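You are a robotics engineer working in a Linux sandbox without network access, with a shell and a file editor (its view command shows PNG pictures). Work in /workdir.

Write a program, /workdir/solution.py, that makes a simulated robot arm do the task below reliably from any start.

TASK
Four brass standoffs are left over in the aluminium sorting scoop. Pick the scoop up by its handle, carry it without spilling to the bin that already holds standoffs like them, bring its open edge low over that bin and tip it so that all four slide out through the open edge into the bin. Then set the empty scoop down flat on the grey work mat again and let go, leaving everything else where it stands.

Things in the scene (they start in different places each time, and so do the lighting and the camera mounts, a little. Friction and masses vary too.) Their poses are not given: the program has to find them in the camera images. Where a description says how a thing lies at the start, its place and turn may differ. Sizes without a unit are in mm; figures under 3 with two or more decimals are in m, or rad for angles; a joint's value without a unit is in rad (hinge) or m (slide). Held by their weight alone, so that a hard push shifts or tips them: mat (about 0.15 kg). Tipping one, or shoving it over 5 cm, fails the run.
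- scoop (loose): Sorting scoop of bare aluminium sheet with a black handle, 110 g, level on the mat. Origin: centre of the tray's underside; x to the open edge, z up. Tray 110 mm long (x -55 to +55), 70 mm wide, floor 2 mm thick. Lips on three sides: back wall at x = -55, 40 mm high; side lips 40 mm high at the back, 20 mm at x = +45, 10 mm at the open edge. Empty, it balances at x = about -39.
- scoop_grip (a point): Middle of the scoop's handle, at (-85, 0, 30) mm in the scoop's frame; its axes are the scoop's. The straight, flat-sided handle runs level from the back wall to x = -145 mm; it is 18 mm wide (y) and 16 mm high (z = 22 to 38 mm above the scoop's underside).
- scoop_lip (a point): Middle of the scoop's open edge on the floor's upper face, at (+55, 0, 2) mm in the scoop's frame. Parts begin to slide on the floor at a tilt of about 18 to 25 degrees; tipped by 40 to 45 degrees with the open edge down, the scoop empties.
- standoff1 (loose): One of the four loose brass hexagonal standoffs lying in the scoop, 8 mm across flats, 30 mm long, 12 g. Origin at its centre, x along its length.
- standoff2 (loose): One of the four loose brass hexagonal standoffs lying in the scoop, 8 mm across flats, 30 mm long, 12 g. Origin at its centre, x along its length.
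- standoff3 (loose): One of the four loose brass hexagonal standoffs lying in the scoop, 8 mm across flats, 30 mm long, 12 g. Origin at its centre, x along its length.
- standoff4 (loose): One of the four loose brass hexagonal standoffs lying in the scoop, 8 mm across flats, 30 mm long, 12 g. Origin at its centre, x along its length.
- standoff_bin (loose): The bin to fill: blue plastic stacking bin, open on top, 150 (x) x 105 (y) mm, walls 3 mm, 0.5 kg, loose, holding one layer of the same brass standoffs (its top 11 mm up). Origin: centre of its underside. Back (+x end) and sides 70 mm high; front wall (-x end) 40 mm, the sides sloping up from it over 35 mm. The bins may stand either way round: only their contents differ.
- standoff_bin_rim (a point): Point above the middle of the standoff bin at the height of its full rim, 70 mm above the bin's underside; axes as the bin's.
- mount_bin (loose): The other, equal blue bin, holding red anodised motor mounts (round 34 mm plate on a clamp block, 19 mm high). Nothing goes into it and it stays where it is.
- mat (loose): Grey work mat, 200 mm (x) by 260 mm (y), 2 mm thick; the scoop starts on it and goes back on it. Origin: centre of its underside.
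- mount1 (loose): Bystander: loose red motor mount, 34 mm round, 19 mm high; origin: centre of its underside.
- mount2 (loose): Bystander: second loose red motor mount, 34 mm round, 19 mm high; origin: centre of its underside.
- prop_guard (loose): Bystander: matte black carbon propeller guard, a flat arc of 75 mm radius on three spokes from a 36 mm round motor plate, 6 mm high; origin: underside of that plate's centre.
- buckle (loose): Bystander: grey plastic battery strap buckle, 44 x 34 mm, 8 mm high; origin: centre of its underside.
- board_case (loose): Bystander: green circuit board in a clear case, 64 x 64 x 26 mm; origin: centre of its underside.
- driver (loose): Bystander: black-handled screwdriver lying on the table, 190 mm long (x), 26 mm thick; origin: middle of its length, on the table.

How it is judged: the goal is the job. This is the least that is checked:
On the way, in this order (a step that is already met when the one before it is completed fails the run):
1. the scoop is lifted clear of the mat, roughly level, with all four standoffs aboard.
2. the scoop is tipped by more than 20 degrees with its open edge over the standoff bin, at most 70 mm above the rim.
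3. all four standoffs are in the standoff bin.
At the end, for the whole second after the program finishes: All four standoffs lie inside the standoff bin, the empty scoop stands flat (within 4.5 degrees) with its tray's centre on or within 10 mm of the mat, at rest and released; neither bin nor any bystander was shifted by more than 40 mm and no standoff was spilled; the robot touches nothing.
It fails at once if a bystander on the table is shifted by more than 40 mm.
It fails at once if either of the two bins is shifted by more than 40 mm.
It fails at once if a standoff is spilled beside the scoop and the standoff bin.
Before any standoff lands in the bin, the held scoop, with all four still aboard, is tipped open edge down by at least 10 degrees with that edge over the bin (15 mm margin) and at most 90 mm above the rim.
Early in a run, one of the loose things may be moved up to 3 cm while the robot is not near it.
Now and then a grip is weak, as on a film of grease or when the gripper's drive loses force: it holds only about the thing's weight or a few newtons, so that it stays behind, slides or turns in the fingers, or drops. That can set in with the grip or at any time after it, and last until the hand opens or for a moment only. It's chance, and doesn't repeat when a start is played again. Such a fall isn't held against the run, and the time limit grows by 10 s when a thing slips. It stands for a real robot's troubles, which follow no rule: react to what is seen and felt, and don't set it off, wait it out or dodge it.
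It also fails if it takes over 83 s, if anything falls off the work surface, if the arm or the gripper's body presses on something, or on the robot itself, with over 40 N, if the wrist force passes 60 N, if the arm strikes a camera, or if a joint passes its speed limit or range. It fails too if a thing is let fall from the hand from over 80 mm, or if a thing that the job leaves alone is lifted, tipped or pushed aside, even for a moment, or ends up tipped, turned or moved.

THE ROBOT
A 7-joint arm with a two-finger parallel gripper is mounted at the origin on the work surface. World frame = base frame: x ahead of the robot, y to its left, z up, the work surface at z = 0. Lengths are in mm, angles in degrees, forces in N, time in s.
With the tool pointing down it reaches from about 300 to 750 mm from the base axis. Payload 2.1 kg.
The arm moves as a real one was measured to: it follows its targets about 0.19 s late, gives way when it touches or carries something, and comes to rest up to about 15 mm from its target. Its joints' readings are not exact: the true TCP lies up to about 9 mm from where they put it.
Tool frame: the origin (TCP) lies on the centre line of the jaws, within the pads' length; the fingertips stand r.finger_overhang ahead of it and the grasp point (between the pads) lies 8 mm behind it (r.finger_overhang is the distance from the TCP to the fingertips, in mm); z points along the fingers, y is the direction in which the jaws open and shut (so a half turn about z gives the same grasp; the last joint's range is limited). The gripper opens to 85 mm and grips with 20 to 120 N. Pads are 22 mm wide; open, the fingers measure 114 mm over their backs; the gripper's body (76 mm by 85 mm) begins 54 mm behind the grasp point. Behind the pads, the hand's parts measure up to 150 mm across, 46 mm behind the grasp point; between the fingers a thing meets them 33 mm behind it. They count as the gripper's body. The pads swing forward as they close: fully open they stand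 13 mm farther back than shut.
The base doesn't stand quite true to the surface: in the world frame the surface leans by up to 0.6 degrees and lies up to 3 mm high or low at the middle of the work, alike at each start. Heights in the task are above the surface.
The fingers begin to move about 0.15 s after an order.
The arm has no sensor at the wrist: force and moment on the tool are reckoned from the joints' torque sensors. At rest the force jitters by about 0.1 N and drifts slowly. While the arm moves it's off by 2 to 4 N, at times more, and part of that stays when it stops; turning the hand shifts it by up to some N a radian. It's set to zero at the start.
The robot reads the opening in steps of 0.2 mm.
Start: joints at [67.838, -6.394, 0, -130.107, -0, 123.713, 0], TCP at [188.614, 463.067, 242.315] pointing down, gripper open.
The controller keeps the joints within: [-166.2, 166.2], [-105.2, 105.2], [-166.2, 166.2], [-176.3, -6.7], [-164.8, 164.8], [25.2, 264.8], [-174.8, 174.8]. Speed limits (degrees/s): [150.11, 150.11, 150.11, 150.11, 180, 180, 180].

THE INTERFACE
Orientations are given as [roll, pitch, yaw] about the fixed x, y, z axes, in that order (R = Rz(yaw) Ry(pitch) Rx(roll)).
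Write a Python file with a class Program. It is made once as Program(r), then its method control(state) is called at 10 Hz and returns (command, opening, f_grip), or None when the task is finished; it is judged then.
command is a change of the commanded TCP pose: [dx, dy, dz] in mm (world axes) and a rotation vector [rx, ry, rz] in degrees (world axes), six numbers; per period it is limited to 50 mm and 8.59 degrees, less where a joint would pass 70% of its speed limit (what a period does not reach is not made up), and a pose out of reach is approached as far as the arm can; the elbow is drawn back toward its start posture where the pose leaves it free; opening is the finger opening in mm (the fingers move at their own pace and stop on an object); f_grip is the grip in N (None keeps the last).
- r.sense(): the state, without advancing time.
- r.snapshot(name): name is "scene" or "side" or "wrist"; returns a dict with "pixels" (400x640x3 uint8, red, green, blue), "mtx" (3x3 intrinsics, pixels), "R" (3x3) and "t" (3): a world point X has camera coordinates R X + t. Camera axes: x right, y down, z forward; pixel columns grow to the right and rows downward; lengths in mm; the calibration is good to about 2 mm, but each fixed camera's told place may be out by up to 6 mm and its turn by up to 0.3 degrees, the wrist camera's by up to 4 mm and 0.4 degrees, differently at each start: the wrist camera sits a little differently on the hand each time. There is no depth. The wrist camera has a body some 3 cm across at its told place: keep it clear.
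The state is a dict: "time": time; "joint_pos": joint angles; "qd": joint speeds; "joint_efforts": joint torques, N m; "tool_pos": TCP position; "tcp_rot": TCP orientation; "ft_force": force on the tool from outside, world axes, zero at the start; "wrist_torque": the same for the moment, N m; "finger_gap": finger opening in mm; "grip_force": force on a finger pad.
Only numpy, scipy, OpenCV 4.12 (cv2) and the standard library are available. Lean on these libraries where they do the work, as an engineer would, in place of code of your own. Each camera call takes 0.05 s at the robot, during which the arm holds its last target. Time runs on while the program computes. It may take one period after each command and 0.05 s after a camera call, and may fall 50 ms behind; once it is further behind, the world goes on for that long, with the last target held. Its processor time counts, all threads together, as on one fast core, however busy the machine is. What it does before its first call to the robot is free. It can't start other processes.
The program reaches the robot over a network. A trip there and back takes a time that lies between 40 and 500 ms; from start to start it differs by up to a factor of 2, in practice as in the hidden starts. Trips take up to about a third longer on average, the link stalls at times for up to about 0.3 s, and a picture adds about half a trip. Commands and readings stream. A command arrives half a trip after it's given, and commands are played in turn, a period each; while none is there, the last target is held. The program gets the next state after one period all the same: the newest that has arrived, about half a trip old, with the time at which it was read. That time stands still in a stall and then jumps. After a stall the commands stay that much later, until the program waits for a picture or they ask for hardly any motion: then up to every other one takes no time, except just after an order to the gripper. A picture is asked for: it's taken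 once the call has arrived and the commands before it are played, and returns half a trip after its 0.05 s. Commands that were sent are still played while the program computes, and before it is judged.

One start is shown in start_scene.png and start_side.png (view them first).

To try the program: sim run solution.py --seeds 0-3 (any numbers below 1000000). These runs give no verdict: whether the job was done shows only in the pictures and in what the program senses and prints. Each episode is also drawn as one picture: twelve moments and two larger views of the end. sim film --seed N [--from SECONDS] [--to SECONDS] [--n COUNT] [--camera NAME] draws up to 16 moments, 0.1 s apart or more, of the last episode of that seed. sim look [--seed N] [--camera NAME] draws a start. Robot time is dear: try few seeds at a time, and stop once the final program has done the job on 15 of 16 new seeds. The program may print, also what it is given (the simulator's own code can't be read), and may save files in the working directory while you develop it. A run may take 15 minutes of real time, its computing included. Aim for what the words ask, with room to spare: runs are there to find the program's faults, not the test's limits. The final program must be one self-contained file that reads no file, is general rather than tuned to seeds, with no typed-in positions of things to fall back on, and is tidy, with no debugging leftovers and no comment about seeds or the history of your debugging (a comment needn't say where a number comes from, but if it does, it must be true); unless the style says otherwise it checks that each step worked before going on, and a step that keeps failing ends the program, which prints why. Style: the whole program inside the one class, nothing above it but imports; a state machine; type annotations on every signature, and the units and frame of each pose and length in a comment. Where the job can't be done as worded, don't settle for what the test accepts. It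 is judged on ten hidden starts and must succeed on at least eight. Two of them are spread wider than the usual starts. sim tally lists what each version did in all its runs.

View /workdir/start_scene.png

View /workdir/start_side.png

```bash
cd /workdir; ls -la; sim --help; sim run --help; sim look --help; sim film --help; nproc; python3 -c "import sys,numpy,scipy,cv2;print(sys.version,numpy.__version__,scipy.__version__)"
```

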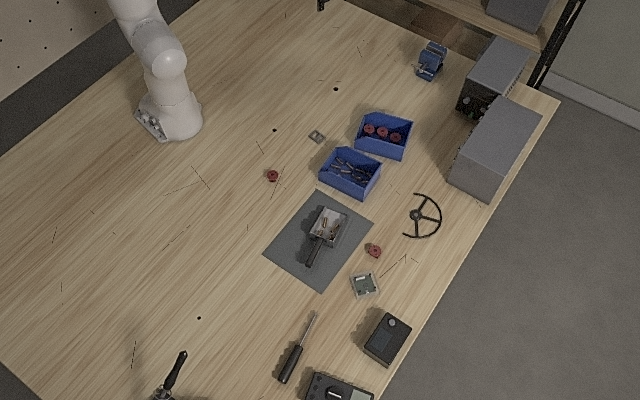

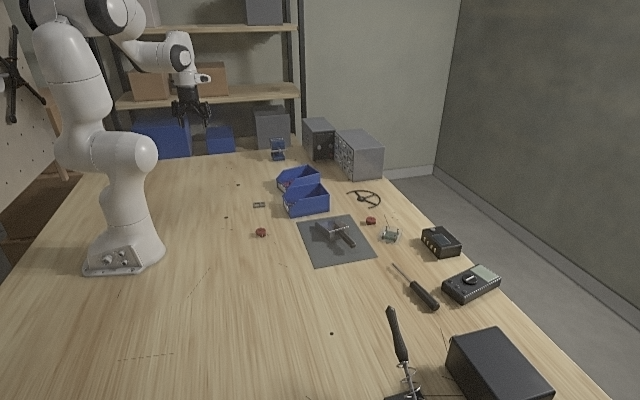

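```text
total 760
drwxr-xr-x  3 agent agent   4096 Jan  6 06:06 .
drwxr-xr-x 23 root  root    4096 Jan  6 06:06 ..
drwxr-xr-x  2 agent agent   4096 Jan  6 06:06 pics
-rw-r--r--  1 agent agent 410359 Jan  1  1970 start_scene.png
-rw-r--r--  1 agent agent 351348 Jan  1  1970 start_side.png
usage: sim [-h] {run,look,film,tally} ...

positional arguments:
  {run,look,film,tally}

options:
  -h, --help            show this help message and exit
usage: sim run [-h] [--seeds SEEDS] [--film] program

positional arguments:
  program

options:
  -h, --help     show this help message and exit
  --seeds SEEDS
  --film
usage: sim look [-h] [--seed SEED] [--camera CAMERA]

options:
  -h, --help       show this help message and exit
  --seed SEED
  --camera CAMERA
usage: sim film [-h] [--seed SEED] [--from START] [--to STOP] [--n N]
                [--camera CAMERA]

options:
  -h, --help       show this help message and exit
  --seed SEED
  --from START
  --to STOP
  --n N
  --camera CAMERA
4
3.13.15 (main, Aug  5 2026, 12:25:43) [GCC 15.3.0] 2.3.5 1.16.1
```

```bash
cd /workdir; for s in 0 1 2 3 4 5; do sim look --seed $s --camera scene; done; sim look --seed 0 --camera wrist; sim look --seed 0; ls pics; sim tally
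```

```text
picture: /workdir/pics/look_1.png
picture: /workdir/pics/look_2.png
picture: /workdir/pics/look_3.png
picture: /workdir/pics/look_4.png
picture: /workdir/pics/look_5.png
picture: /workdir/pics/look_6.png
picture: /workdir/pics/look_7.png
picture: /workdir/pics/look_8.png
look_1.png
look_2.png
look_3.png
look_4.png
look_5.png
look_6.png
look_7.png
look_8.png
no runs yet
```

```bash
cd /workdir; python3 -c "
import cv2,numpy as np
im=[cv2.imread(f'pics/look_{i}.png') for i in range(1,9)]
print([i.shape for i in im])
cv2.imwrite('m.png',np.vstack([np.hstack(im[i:i+2]) for i in (0,2,4)]))
"
```

View /workdir/m.png

View /workdir/pics/look_7.png

```text
[(400, 640, 3), (400, 640, 3), (400, 640, 3), (400, 640, 3), (400, 640, 3), (400, 640, 3), (400, 640, 3), (400, 640, 3)]
```

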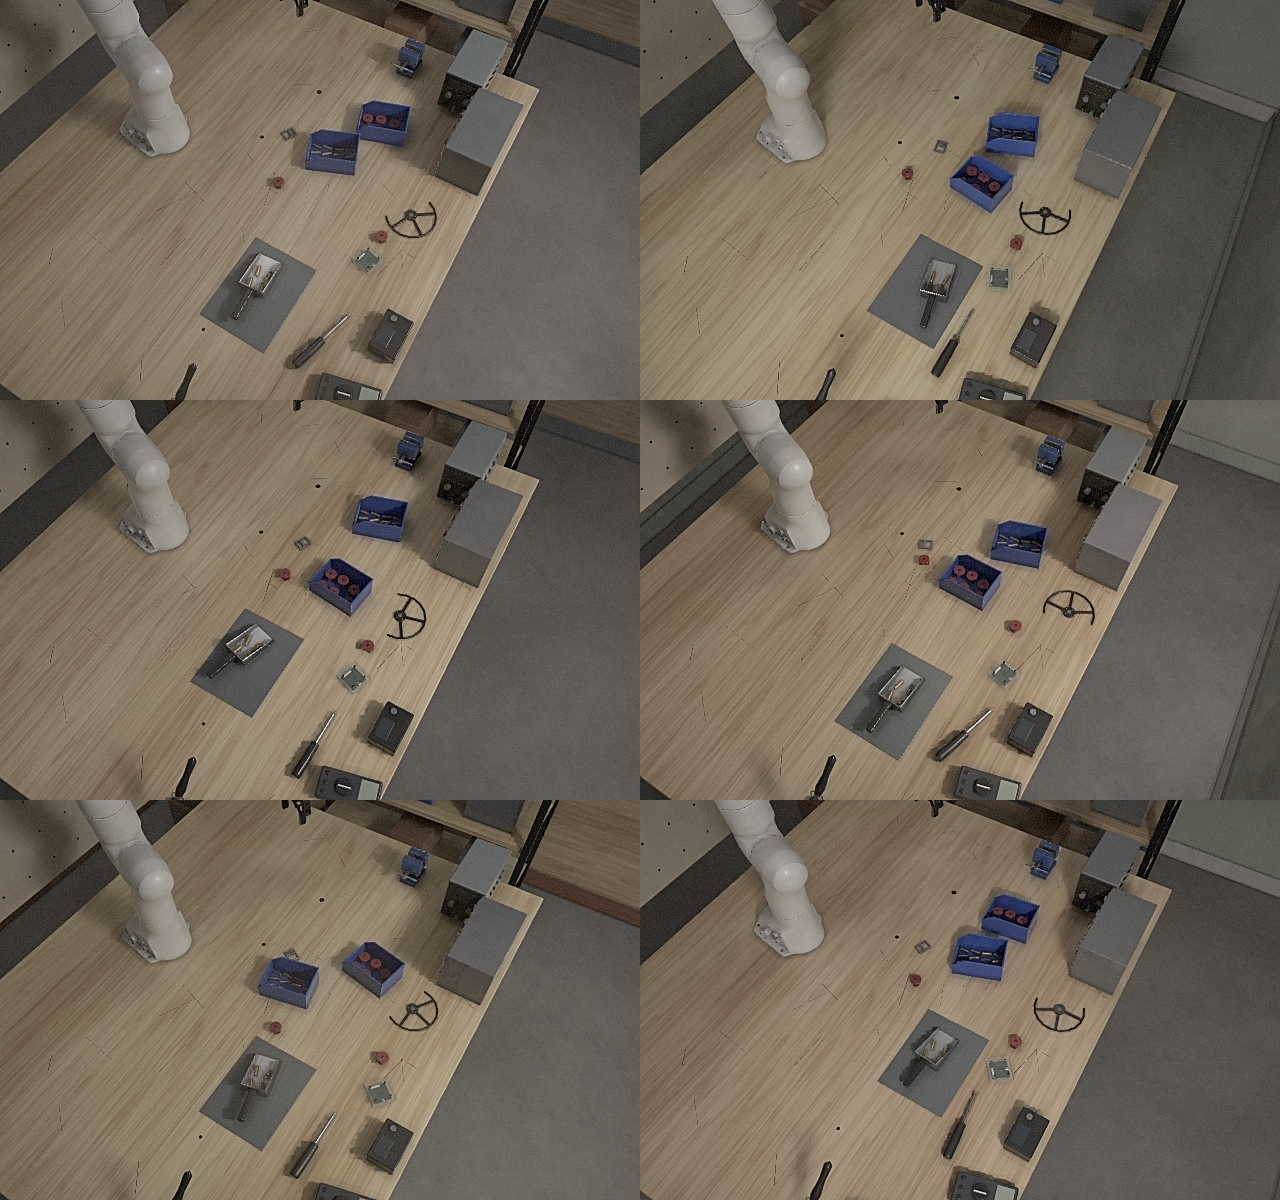

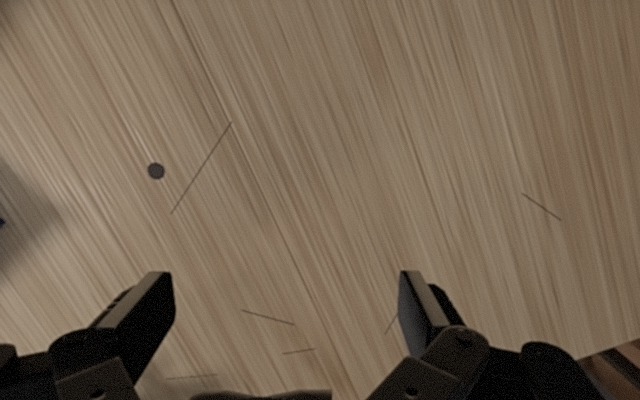

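```bash
cd /workdir; mkdir -p d; cat > probe.py <<'E'
import numpy as np, pickle, time
class Program:
    def __init__(s,r):
        s.r=r
        print([a for a in dir(r) if not a.startswith('_')], r.finger_overhang)
    def control(s,st):
        np.set_printoptions(precision=3,suppress=True)
        print(st)
        out={}
        for n in ('scene','side','wrist'):
            p=s.r.snapshot(n); out[n]=p
            print(n,s.r.sense()['time'],p.keys(),p['mtx'],p['R'],p['t'],-np.array(p['R']).T@p['t'])
        out['st']=st
        pickle.dump(out,open(f'd/p{time.time_ns()}.pkl','wb'))
        return None
E
sim run probe.py --seeds 0-1; ls d
```

```text
seed 0: ran (2.23 s)
  peaks (forces smoothed over 0.04 s; joint_speed as a share of its limit): {'wrist_N': 0.04, 'joint_speed': 0.0}
  printed:
    ['PlanningError', 'finger_overhang', 'sense', 'snapshot'] 11.0
    {'time': 0.0, 'joint_pos': array([  67.838,   -6.28 ,    0.   , -130.13 ,    0.   ,  123.722,
              0.   ]), 'qd': array([-0.21 , -0.049, -0.159, -0.001,  0.091,  0.318,  0.051]), 'joint_efforts': array([  0.091, -27.161,   0.05 ,  23.077,   0.66 ,   2.447,   0.08 ]), 'tool_pos': array([188.498, 462.788, 241.153]), 'tcp_rot': array([180.   ,   0.128,  67.838]), 'ft_force': array([0., 0., 0.]), 'wrist_torque': array([-0.002, -0.001, -0.003]), 'grip_force': 0.0, 'finger_gap': 85.491}
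    scene 0.2083 dict_keys(['pixels', 'mtx', 'R', 't']) [[515.804   0.    318.574]
     [  0.    515.804 204.637]
     [  0.      0.      1.   ]] [[ 0.862  0.506  0.009]
     [ 0.438 -0.737 -0.515]
     [-0.254  0.448 -0.857]] [-478.475 -209.715 1637.867] [ 920.542 -645.911 1300.358]
    side 0.5167 dict_keys(['pixels', 'mtx', 'R', 't']) [[349.25    0.    322.436]
     [  0.    349.25  202.785]
     [  0.      0.      1.   ]] [[ 0.963 -0.27   0.014]
     [-0.117 -0.463 -0.879]
     [ 0.244  0.844 -0.477]] [-555.772  122.143 1049.39 ] [ 293.333 -979.489  616.1  ]
    wrist 0.8583 dict_keys(['pixels', 'mtx', 'R', 't']) [[375.736   0.    320.991]
     [  0.    375.736 200.714]
     [  0.      0.      1.   ]] [[-0.926  0.376 -0.   ]
     [ 0.361  0.889  0.281]
     [ 0.106  0.26  -0.96 ]] [ -12.883 -515.949  238.119] [149.194 401.558 373.581]
seed 1: ran (1.98 s)
  peaks (forces smoothed over 0.04 s; joint_speed as a share of its limit): {'wrist_N': 0.04, 'joint_speed': 0.0}
  printed:
    ['PlanningError', 'finger_overhang', 'sense', 'snapshot'] 11.0
    {'time': 0.0, 'joint_pos': array([  67.838,   -6.279,    0.   , -130.13 ,    0.   ,  123.723,
             -0.   ]), 'qd': array([-0.181,  0.026,  0.226,  0.174,  0.116,  0.164,  0.109]), 'joint_efforts': array([  0.098, -27.108,   0.075,  23.14 ,   0.708,   2.467,   0.079]), 'tool_pos': array([188.499, 462.789, 241.15 ]), 'tcp_rot': array([-180.   ,    0.128,   67.838]), 'ft_force': array([0., 0., 0.]), 'wrist_torque': array([ 0.003, -0.008,  0.002]), 'grip_force': 0.0, 'finger_gap': 85.491}
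    scene 0.1583 dict_keys(['pixels', 'mtx', 'R', 't']) [[515.804   0.    318.574]
     [  0.    515.804 204.637]
     [  0.      0.      1.   ]] [[ 0.867  0.498  0.014]
     [ 0.426 -0.727 -0.538]
     [-0.258  0.473 -0.843]] [-485.384 -200.324 1619.41 ] [ 924.025 -669.396 1263.449]
    side 0.3917 dict_keys(['pixels', 'mtx', 'R', 't']) [[349.25    0.    322.436]
     [  0.    349.25  202.785]
     [  0.      0.      1.   ]] [[ 0.958 -0.286 -0.018]
     [-0.155 -0.465 -0.871]
     [ 0.241  0.838 -0.49 ]] [-544.965  146.903 1047.363] [ 292.423 -964.899  631.661]
    wrist 0.6167 dict_keys(['pixels', 'mtx', 'R', 't']) [[375.736   0.    320.991]
     [  0.    375.736 200.714]
     [  0.      0.      1.   ]] [[-0.926  0.376 -0.   ]
     [ 0.361  0.889  0.281]
     [ 0.106  0.26  -0.96 ]] [ -12.885 -515.951  238.125] [149.191 401.559 373.587]
2 run
p1799215670085499368.pkl
p1799215671326163119.pkl
```

```bash
cd /workdir; cat > u.py <<'E'
import numpy as np,cv2,pickle,glob
np.set_printoptions(precision=2,suppress=True,linewidth=160)
def ortho(p,z,x0=250,x1=850,y0=-450,y1=500,s=1.0):
    K,R,t=p['mtx'],p['R'],p['t']
    # column -> x, row -> -y
    A=np.array([[s,0,x0],[0,-s,y1],[0,0,z]])
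    M=R@A; M[:,2]+=t
    return cv2.warpPerspective(p['pixels'],K@M,(int((x1-x0)/s),int((y1-y0)/s)),flags=cv2.INTER_CUBIC|cv2.WARP_INVERSE_MAP)
def save(n,im): cv2.imwrite(n,im[...,::-1] if im.ndim==3 else im)
E
python3 -c "
from u import *
o=[]
for f in sorted(glob.glob('d/p*.pkl')):
    d=pickle.load(open(f,'rb')); o+=[ortho(d['scene'],2)]
o+=[ortho(d['side'],2)]
save('m.png',np.hstack(o))
"
```

View /workdir/m.png

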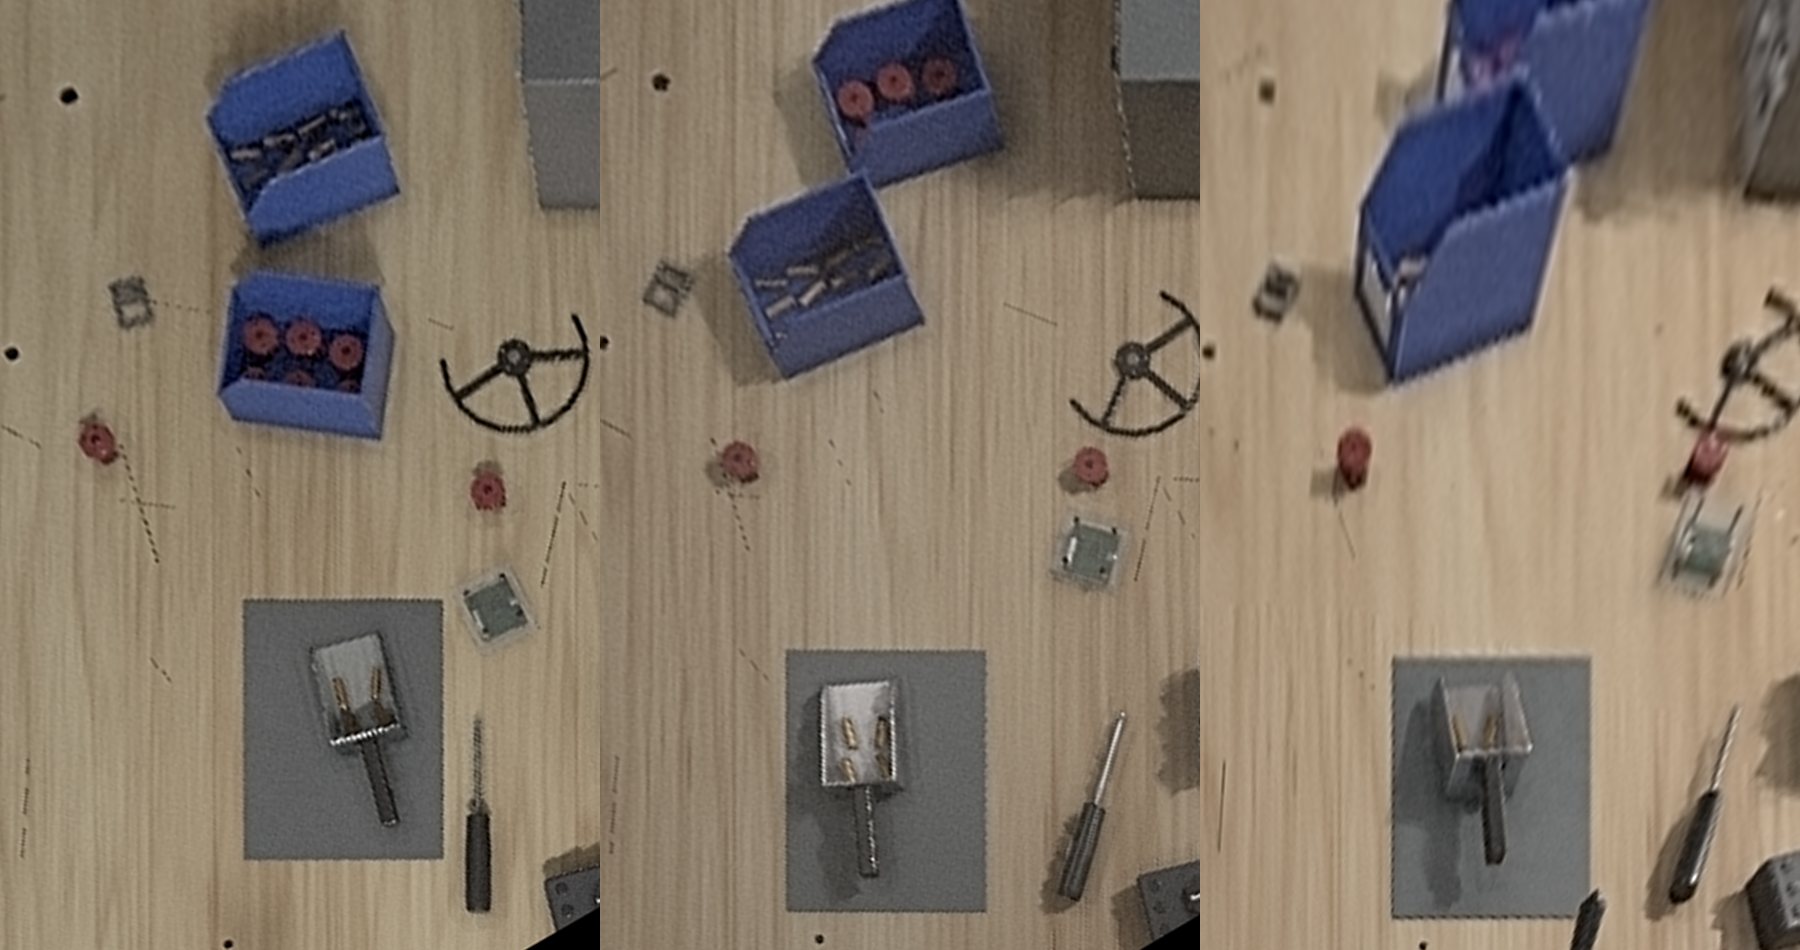

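```bash
cd /workdir; cat > probe2.py <<'E'
import numpy as np, pickle, time, cv2
from scipy.spatial.transform import Rotation as Rot
from scipy import ndimage
def ortho(p,im,z,s=4):
    A=np.array([[s,0,150],[0,s,-650],[0,0,z]],float)
    M=p['R']@A; M[:,2]+=p['t']
    return cv2.warpPerspective(im,p['mtx']@M,(700//s,1250//s),flags=cv2.INTER_LINEAR|cv2.WARP_INVERSE_MAP)
def coarse(p):
    im=cv2.GaussianBlur(p['pixels'],(0,0),1).astype(np.float32)
    w=(im[...,0]-im[...,2])/(im[...,0]+im[...,2]+10)
    g=ortho(p,(abs(w)<0.1).astype(np.float32),2)
    sc=2*cv2.blur(g,(50,65))-1.4*cv2.blur(g,(60,75))
    j,i=np.unravel_index(sc.argmax(),sc.shape); mat=np.array([150+4*i,-650+4*j])
    b=ortho(p,((w<-0.15)).astype(np.float32),35)
    red=ortho(p,((im[...,0]>1.5*im[...,1])).astype(np.float32),19)
    sb=cv2.blur(b,(35,30)); bins=[]
    for k in range(2):
        j,i=np.unravel_index(sb.argmax(),sb.shape); bins.append((red[j-12:j+12,i-15:i+15].mean(),150+4*i,-650+4*j)); cv2.circle(sb,(int(i),int(j)),35,0,-1)
    return mat,sorted(bins)
class Program:
    def __init__(s,r):
        s.r=r; s.g=s.run(); s.log=[]; s.pics={}; s.open=85
    def R(s,p): return Rot.from_euler('ZY',[p[3],180+p[4]],degrees=True)
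    def move(s,q,T):
        a=s.p.copy(); q=np.array(q,float); n=int(T*10)
        for i in range(1,n+1):
            u=i/n; u=u*u*(3-2*u); p=a+(q-a)*u
            c=np.r_[p[:3]-s.p[:3],(s.R(p)*s.R(s.p).inv()).as_rotvec(degrees=True)]; s.p=p
            yield c
    def wait(s,T):
        for i in range(int(T*10)): yield np.zeros(6)
    def snap(s,k,c='wrist'):
        s.pics[k]=s.r.snapshot(c); s.pics[k]['st']=s.r.sense(); s.pics[k]['cmd']=s.p.copy()
        print(k,s.p,s.st['tool_pos']-s.p[:3],(Rot.from_euler('xyz',s.st['tcp_rot'],degrees=True)*s.R(s.p).inv()).as_rotvec(degrees=True),s.st['joint_pos'],s.st['ft_force'])
    def run(s):
        np.set_printoptions(precision=2,suppress=True,linewidth=200)
        s.p=np.array([188.614, 463.067, 242.315,247.838,0])
        s.snap('scene','scene'); mat,bins=coarse(s.pics['scene']); print(mat,bins)
        _,x,y=bins[0]
        yield from s.move([x,y-50,220,100,-16],4); yield from s.wait(1); s.snap('bin')
        yield from s.move([mat[0],mat[1]-30,190,90,-16],2.5); yield from s.wait(1); s.snap('scoop1'); s.snap('scene2','scene')
        yield from s.move([mat[0],mat[1]-85,100,90,-30],1.5); yield from s.wait(1); s.snap('scoop2')
        s.open=18
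        yield from s.wait(1); s.snap('closed')
        pickle.dump((s.pics,s.log),open(f'd/q{time.time_ns()}.pkl','wb'))
    def control(s,st):
        s.st=st
        c=next(s.g,None)
        if c is None: return None
        s.log.append((st,s.p.copy()))
        return c,s.open,60
E
python3 -c "
from u import *;import probe2
for f in sorted(glob.glob('d/p*.pkl')):
    d=pickle.load(open(f,'rb')); print(probe2.coarse(d['scene']))
d=d['scene']
for i in range(1,7):
    d['pixels']=cv2.imread(f'pics/look_{i}.png')[...,::-1].copy(); print(probe2.coarse(d))
"
```

```text
(array([ 598, -230]), [(np.float32(0.0), np.int64(562), np.int64(334)), (np.float32(0.27698705), np.int64(558), np.int64(130))])
(array([ 538, -282]), [(np.float32(0.0), np.int64(474), np.int64(222)), (np.float32(0.14987114), np.int64(574), np.int64(390))])
(array([ 538, -282]), [(np.float32(0.0), np.int64(470), np.int64(226)), (np.float32(0.13657092), np.int64(574), np.int64(386))])
(array([ 594, -238]), [(np.float32(0.0), np.int64(558), np.int64(330)), (np.float32(0.2831638), np.int64(558), np.int64(126))])
(array([ 462, -218]), [(np.float32(0.0), np.int64(550), np.int64(398)), (np.float32(0.3479655), np.int64(562), np.int64(126))])
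(array([ 538, -302]), [(np.float32(0.0), np.int64(590), np.int64(306)), (np.float32(0.3293918), np.int64(526), np.int64(122))])
(array([ 534, -278]), [(np.float32(0.0), np.int64(418), np.int64(58)), (np.float32(0.09605306), np.int64(614), np.int64(222))])
(array([ 570, -154]), [(np.float32(0.0), np.int64(510), np.int64(202)), (np.float32(0.25966933), np.int64(518), np.int64(382))])
```

```bash
cd /workdir; sim run probe2.py --seeds 0-2; python3 -c "
from u import *
o=[]
for f in sorted(glob.glob('d/q*.pkl')):
    d,l=pickle.load(open(f,'rb')); o.append(np.vstack([d[k]['pixels'] for k in ('bin','scoop1','scoop2','closed')]))
save('m.png',np.hstack(o))
"
```

View /workdir/m.png

```text
seed 0: ran (15.25 s)
  peaks (forces smoothed over 0.04 s; joint_speed as a share of its limit): {'wrist_N': 0.64, 'joint_speed': 0.2}
  printed:
    scene [188.61 463.07 242.31 247.84   0.  ] [-0.12 -0.28 -1.16] [-0.12  0.05 -0.  ] [  67.84   -6.28    0.   -130.13    0.    123.72    0.  ] [0. 0. 0.]
    [ 538 -282] [(np.float32(0.0), np.int64(474), np.int64(222)), (np.float32(0.14987114), np.int64(574), np.int64(390))]
    bin [474. 172. 220. 100. -16.] [-6.05 -3.99 -2.72] [-0.71  0.72  1.02] [  25.82   -4.87  -12.21 -133.04   18.12  126.77   81.66] [-0.49 -8.26 -1.37]
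    scoop1 [ 538. -312.  190.   90.  -16.] [ 0.38  1.6  -5.68] [-0.25 -0.62 -0.08] [-24.63  24.06 -11.88 -97.77  19.24 111.24  45.5 ] [-1.23 -8.8  -1.61]
    scene2 [ 538. -312.  190.   90.  -16.] [ 0.38  1.6  -5.68] [-0.25 -0.62 -0.08] [-24.63  24.06 -11.88 -97.77  19.24 111.24  45.5 ] [-1.23 -8.8  -1.61]
    scoop2 [ 538. -367.  100.   90.  -30.] [ 0.4   1.49 -3.64] [-0.81 -0.22 -0.53] [-44.38  44.7    2.87 -77.7   19.99 101.63  40.79] [-0.69 -7.7  -3.34]
    closed [ 538. -367.  100.   90.  -30.] [-0.72  1.89 -3.16] [-0.55 -0.46  0.13] [-46.28  44.8    5.38 -77.7   18.35 101.63  40.91] [-0.63 -7.82 -2.67]
seed 1: ran (14.67 s)
  peaks (forces smoothed over 0.04 s; joint_speed as a share of its limit): {'wrist_N': 0.74, 'joint_speed': 0.17}
  printed:
    scene [188.61 463.07 242.31 247.84   0.  ] [-0.11 -0.28 -1.17] [-0.12  0.05  0.  ] [  67.84   -6.28    0.   -130.13    0.    123.72   -0.  ] [0. 0. 0.]
    [ 598 -230] [(np.float32(0.0), np.int64(562), np.int64(334)), (np.float32(0.27698705), np.int64(558), np.int64(130))]
    bin [562. 284. 220. 100. -16.] [-7.45 -3.74 -3.64] [-0.31  0.83  0.73] [  28.45   14.13   -7.39 -109.34   21.2   123.63   88.91] [-4.32  3.12  1.33]
    scoop1 [ 598. -260.  190.   90.  -16.] [-0.58  1.6  -5.02] [-0.17 -0.68  0.15] [-22.72  27.79  -6.92 -91.79  18.6  111.01  52.71] [-5.07  3.97  1.01]
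    scene2 [ 598. -260.  190.   90.  -16.] [-0.58  1.6  -5.02] [-0.17 -0.68  0.15] [-22.72  27.79  -6.92 -91.79  18.6  111.01  52.71] [-5.07  3.97  1.01]
    scoop2 [ 598. -315.  100.   90.  -30.] [-0.05  1.29 -3.62] [-0.84 -0.1  -0.64] [-39.8   47.56   5.27 -73.29  20.19 102.49  47.35] [-4.41  1.95 -0.34]
    closed [ 598. -315.  100.   90.  -30.] [-0.86  1.66 -3.32] [-0.59 -0.33 -0.07] [-41.21  47.69   7.21 -73.29  18.9  102.49  47.35] [-4.3   2.55  0.77]
seed 2: ran (15.05 s)
  peaks (forces smoothed over 0.04 s; joint_speed as a share of its limit): {'wrist_N': 0.84, 'joint_speed': 0.18}
  printed:
    scene [188.61 463.07 242.31 247.84   0.  ] [-0.12 -0.27 -1.16] [-0.12  0.05  0.  ] [  67.84   -6.28    0.   -130.13   -0.    123.72    0.  ] [0. 0. 0.]
    [ 474 -230] [(np.float32(0.0), np.int64(566), np.int64(374)), (np.float32(0.3249105), np.int64(578), np.int64(110))]
    bin [566. 324. 220. 100. -16.] [-7.41 -4.14 -3.6 ] [-0.32  0.85  0.7 ] [  31.02   17.28   -6.87 -104.99   21.23  123.32   92.36] [-1.62 -0.72  0.36]
    scoop1 [ 474. -260.  190.   90.  -16.] [ 0.83  1.96 -5.28] [-0.24 -0.71 -0.51] [ -20.23   10.32  -14.32 -117.76   18.14  118.08   45.95] [-1.68 -0.42 -0.45]
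    scene2 [ 474. -260.  190.   90.  -16.] [ 0.83  1.96 -5.28] [-0.24 -0.71 -0.51] [ -20.23   10.32  -14.32 -117.76   18.14  118.08   45.95] [-1.68 -0.42 -0.45]
    scoop2 [ 474. -315.  100.   90.  -30.] [-0.1   1.22 -4.41] [-0.89 -0.16 -0.56] [ -41.45   30.15   -0.88 -102.46   23.42  110.66   35.6 ] [-1.27 -1.03 -0.25]
    closed [ 474. -315.  100.   90.  -30.] [-0.61  2.14 -3.12] [-0.38 -0.59  0.04] [ -44.62   30.15    2.56 -102.46   22.04  110.66   35.75] [-2.12 -1.2  -0.12]
seed 0 drawn, picture: /workdir/pics/film_5_0.png
seed 1 drawn, picture: /workdir/pics/film_5_1.png
seed 2 drawn, picture: /workdir/pics/film_5_2.png
3 run
```

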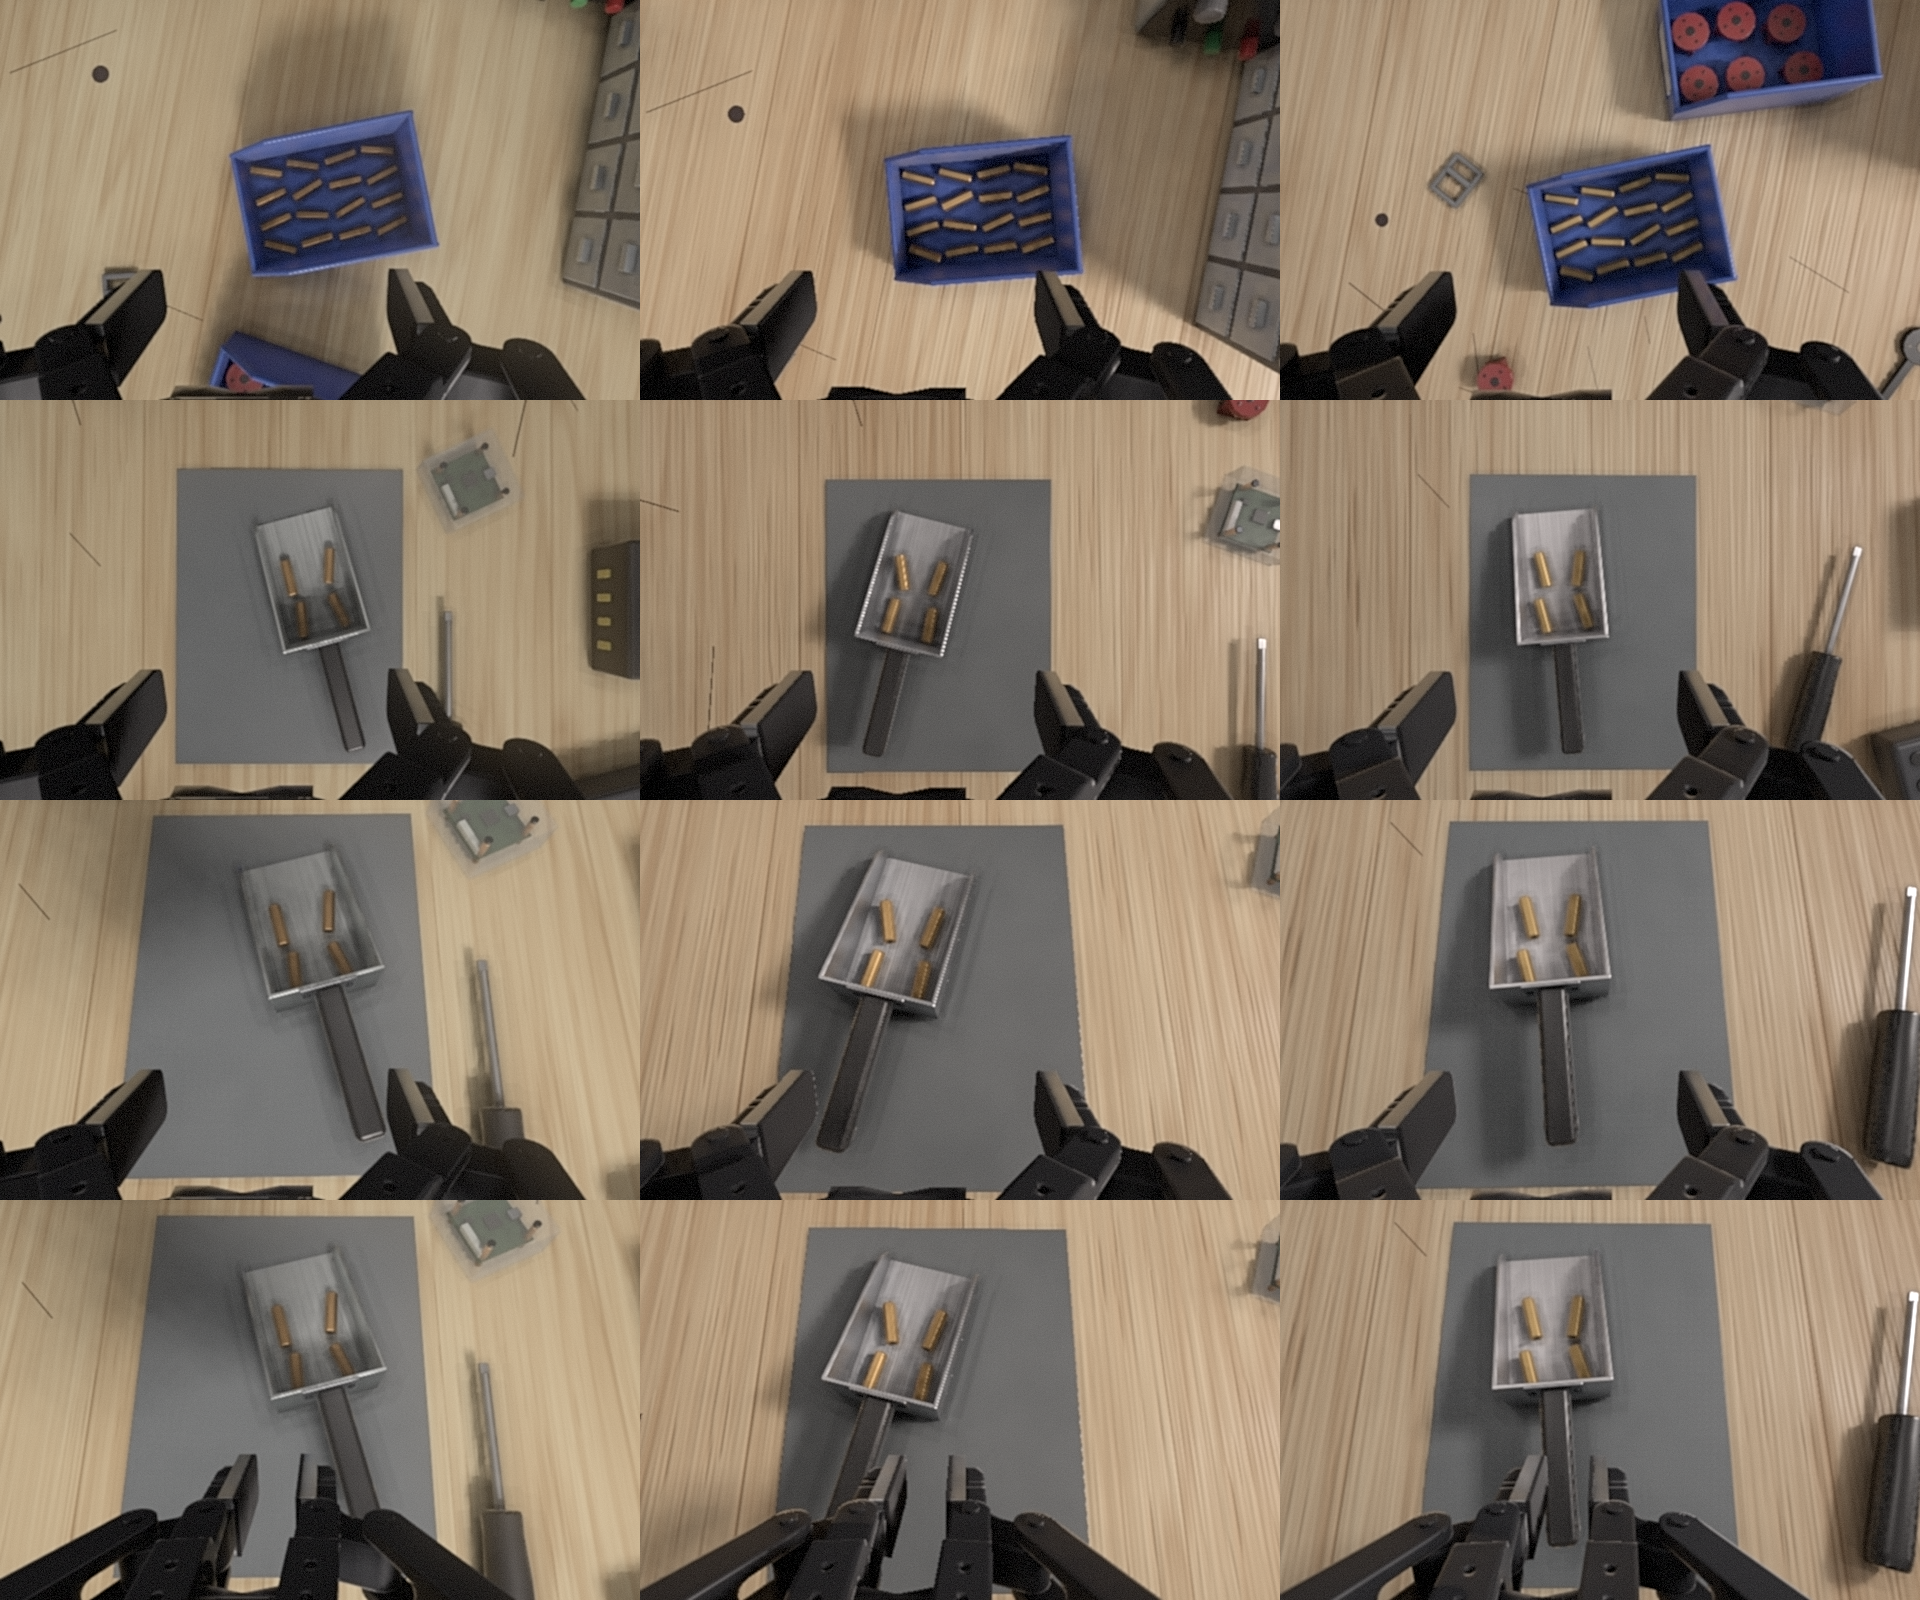

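```bash
cd /workdir; python3 -c "
from u import *
o=[]
for f in sorted(glob.glob('d/q*.pkl')):
    d,l=pickle.load(open(f,'rb')); o.append(cv2.resize(d['scoop2']['pixels'][30:380,170:400],None,fx=2.8,fy=2.8,interpolation=cv2.INTER_CUBIC))
save('m.png',np.hstack(o))
for st,p in l[65:112]: print(round(st['time'],2),p[:3],st['tool_pos']-p[:3],st['ft_force'],round(abs(st['qd']).max(),2),st['finger_gap'],st['grip_force'])
"
```

View /workdir/m.png

```text
7.05 [ 519.09 -168.98  198.86] [-20.76 133.28   5.06] [-0.69 -7.49 -1.1 ] 25.07 85.077 0.0
7.14 [ 522.53 -195.03  197.25] [-21.41 132.76   5.56] [-0.41 -6.93 -1.58] 24.58 85.077 0.0
7.24 [ 525.76 -219.41  195.74] [-21.7  127.88   5.6 ] [ 0.89 -7.52 -2.83] 23.62 85.077 0.0
7.36 [ 528.71 -241.75  194.35] [-21.49 116.19   5.06] [-0.48 -7.17 -1.43] 25.36 85.077 0.0
7.45 [ 531.34 -261.66  193.12] [-21.62 110.28   4.79] [ 0.31 -8.51 -2.5 ] 27.39 85.077 0.0
7.53 [ 533.61 -278.79  192.06] [-21.38 105.07   4.52] [ 0.46 -7.37 -1.5 ] 28.99 85.077 0.0
7.65 [ 535.46 -292.76  191.19] [-19.71  89.41   3.51] [ 0.12 -8.26 -1.33] 30.25 85.077 0.0
7.72 [ 536.84 -303.2   190.55] [-19.05  81.73   2.95] [-0.27 -7.37 -2.6 ] 30.46 85.077 0.0
7.85 [ 537.7  -309.74  190.14] [-16.99  60.19   1.44] [ 0.51 -8.04 -1.15] 29.39 85.077 0.0
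7.92 [ 538. -312.  190.] [-15.57  47.61   0.46] [-0.25 -8.71 -2.84] 28.16 85.077 0.0
8.05 [ 538. -312.  190.] [-12.58  27.02  -1.36] [ 0.29 -7.47 -1.5 ] 24.44 85.077 0.0
8.12 [ 538. -312.  190.] [-10.79  17.26  -2.42] [-0.71 -7.75 -1.27] 21.4 85.077 0.0
8.24 [ 538. -312.  190.] [-7.99  6.22 -3.87] [-1.2  -8.9  -1.13] 15.44 85.077 0.0
8.35 [ 538. -312.  190.] [-5.53  0.72 -4.91] [-0.8  -9.01 -1.02] 10.94 85.077 0.0
8.43 [ 538. -312.  190.] [-3.96 -0.6  -5.35] [-1.24 -8.34 -1.18] 9.35 85.077 0.0
8.55 [ 538. -312.  190.] [-1.68 -0.   -5.4 ] [-0.73 -7.64 -1.49] 8.63 85.077 0.0
8.64 [ 538. -312.  190.] [-0.36  1.07 -5.15] [-1.07 -8.36 -1.48] 7.99 85.077 0.0
8.75 [ 538. -312.  190.] [ 0.48  1.78 -5.12] [-0.7  -8.18 -1.84] 7.91 85.077 0.0
8.85 [ 538. -312.  190.] [ 0.6   1.87 -5.29] [-0.78 -8.14 -1.68] 7.56 85.077 0.0
8.93 [ 538. -312.  190.] [ 0.52  1.77 -5.47] [-0.92 -8.28 -1.65] 7.44 85.077 0.0
9.04 [ 538.   -312.7   188.85] [ 0.38  2.3  -4.53] [-1.23 -8.8  -1.61] 7.07 85.077 0.0
9.85 [ 538.   -314.67  185.63] [ 0.39  4.17 -1.62] [-0.73 -9.13 -1.11] 0.15 85.077 0.0
9.96 [ 538.   -317.72  180.64] [0.4  7.23 3.36] [-0.82 -9.28 -1.06] 0.16 85.077 0.0
10.05 [ 538.   -321.65  174.21] [ 0.4  11.16  9.78] [-0.9  -9.19 -1.07] 0.75 85.077 0.0
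10.12 [ 538.   -326.26  166.67] [ 0.38 15.84 17.26] [-0.47 -8.74 -0.9 ] 3.28 85.077 0.0
10.25 [ 538.   -331.36  158.32] [ 0.12 20.67 25.15] [-0.31 -8.71 -0.83] 6.47 85.077 0.0
10.33 [ 538.   -336.75  149.49] [-0.47 24.68 32.42] [-0.   -8.   -0.49] 8.43 85.077 0.0
10.45 [ 538.   -342.25  140.51] [-2.06 26.51 36.55] [-0.32 -6.57 -1.32] 10.96 85.077 0.0
10.56 [ 538.   -347.64  131.68] [-3.97 26.91 38.19] [-0.26 -7.42 -0.68] 13.83 85.077 0.0
10.62 [ 538.   -352.74  123.33] [-5.23 28.33 41.09] [-0.14 -7.84 -0.49] 16.12 85.077 0.0
10.76 [ 538.   -357.35  115.79] [-6.92 25.47 36.54] [-1.48 -7.68 -0.73] 19.3 85.077 0.0
10.84 [ 538.   -361.28  109.36] [-7.51 24.73 35.07] [-0.51 -7.18 -0.72] 20.14 85.077 0.0
10.96 [ 538.   -364.33  104.37] [-8.01 21.28 29.05] [ 0.19 -7.37 -2.23] 21.14 85.077 0.0
11.04 [ 538.   -366.3   101.15] [-8.19 18.74 24.71] [-0.45 -8.29 -1.63] 20.66 85.077 0.0
11.16 [ 538. -367.  100.] [-8.2  13.7  16.36] [-0.9  -7.34 -3.15] 19.59 85.077 0.0
11.26 [ 538. -367.  100.] [-7.97  9.51  9.3 ] [-1.48 -8.04 -2.06] 18.94 85.077 0.0
11.36 [ 538. -367.  100.] [-7.58  5.74  3.14] [-1.25 -7.44 -2.49] 17.22 85.077 0.0
11.43 [ 538. -367.  100.] [-7.14  3.33 -0.77] [-0.09 -7.42 -2.84] 15.07 85.077 0.0
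11.56 [ 538. -367.  100.] [-5.91  0.52 -5.33] [-0.57 -7.12 -2.22] 9.6 85.077 0.0
11.67 [ 538. -367.  100.] [-4.38 -0.46 -6.88] [-0.78 -7.55 -2.29] 4.94 85.077 0.0
11.75 [ 538. -367.  100.] [-3.12 -0.41 -6.71] [-0.39 -8.04 -2.37] 4.15 85.077 0.0
11.86 [ 538. -367.  100.] [-1.61  0.14 -5.63] [-0.27 -7.74 -3.09] 3.46 85.077 0.0
11.96 [ 538. -367.  100.] [-0.48  0.68 -4.73] [ 0.6  -7.57 -3.14] 3.33 85.077 0.0
12.06 [ 538. -367.  100.] [ 0.2   1.21 -4.21] [-0.15 -7.94 -3.57] 3.04 85.077 0.0
12.16 [ 538. -367.  100.] [ 0.47  1.46 -3.87] [-0.1  -7.93 -3.15] 3.0 85.077 0.0
12.27 [ 538. -367.  100.] [ 0.4   1.49 -3.64] [-0.69 -7.7  -3.34] 3.2 85.077 0.0
12.68 [ 538. -367.  100.] [-0.07  1.57 -3.38] [-0.14 -7.34 -3.04] 0.83 85.077 0.0
```

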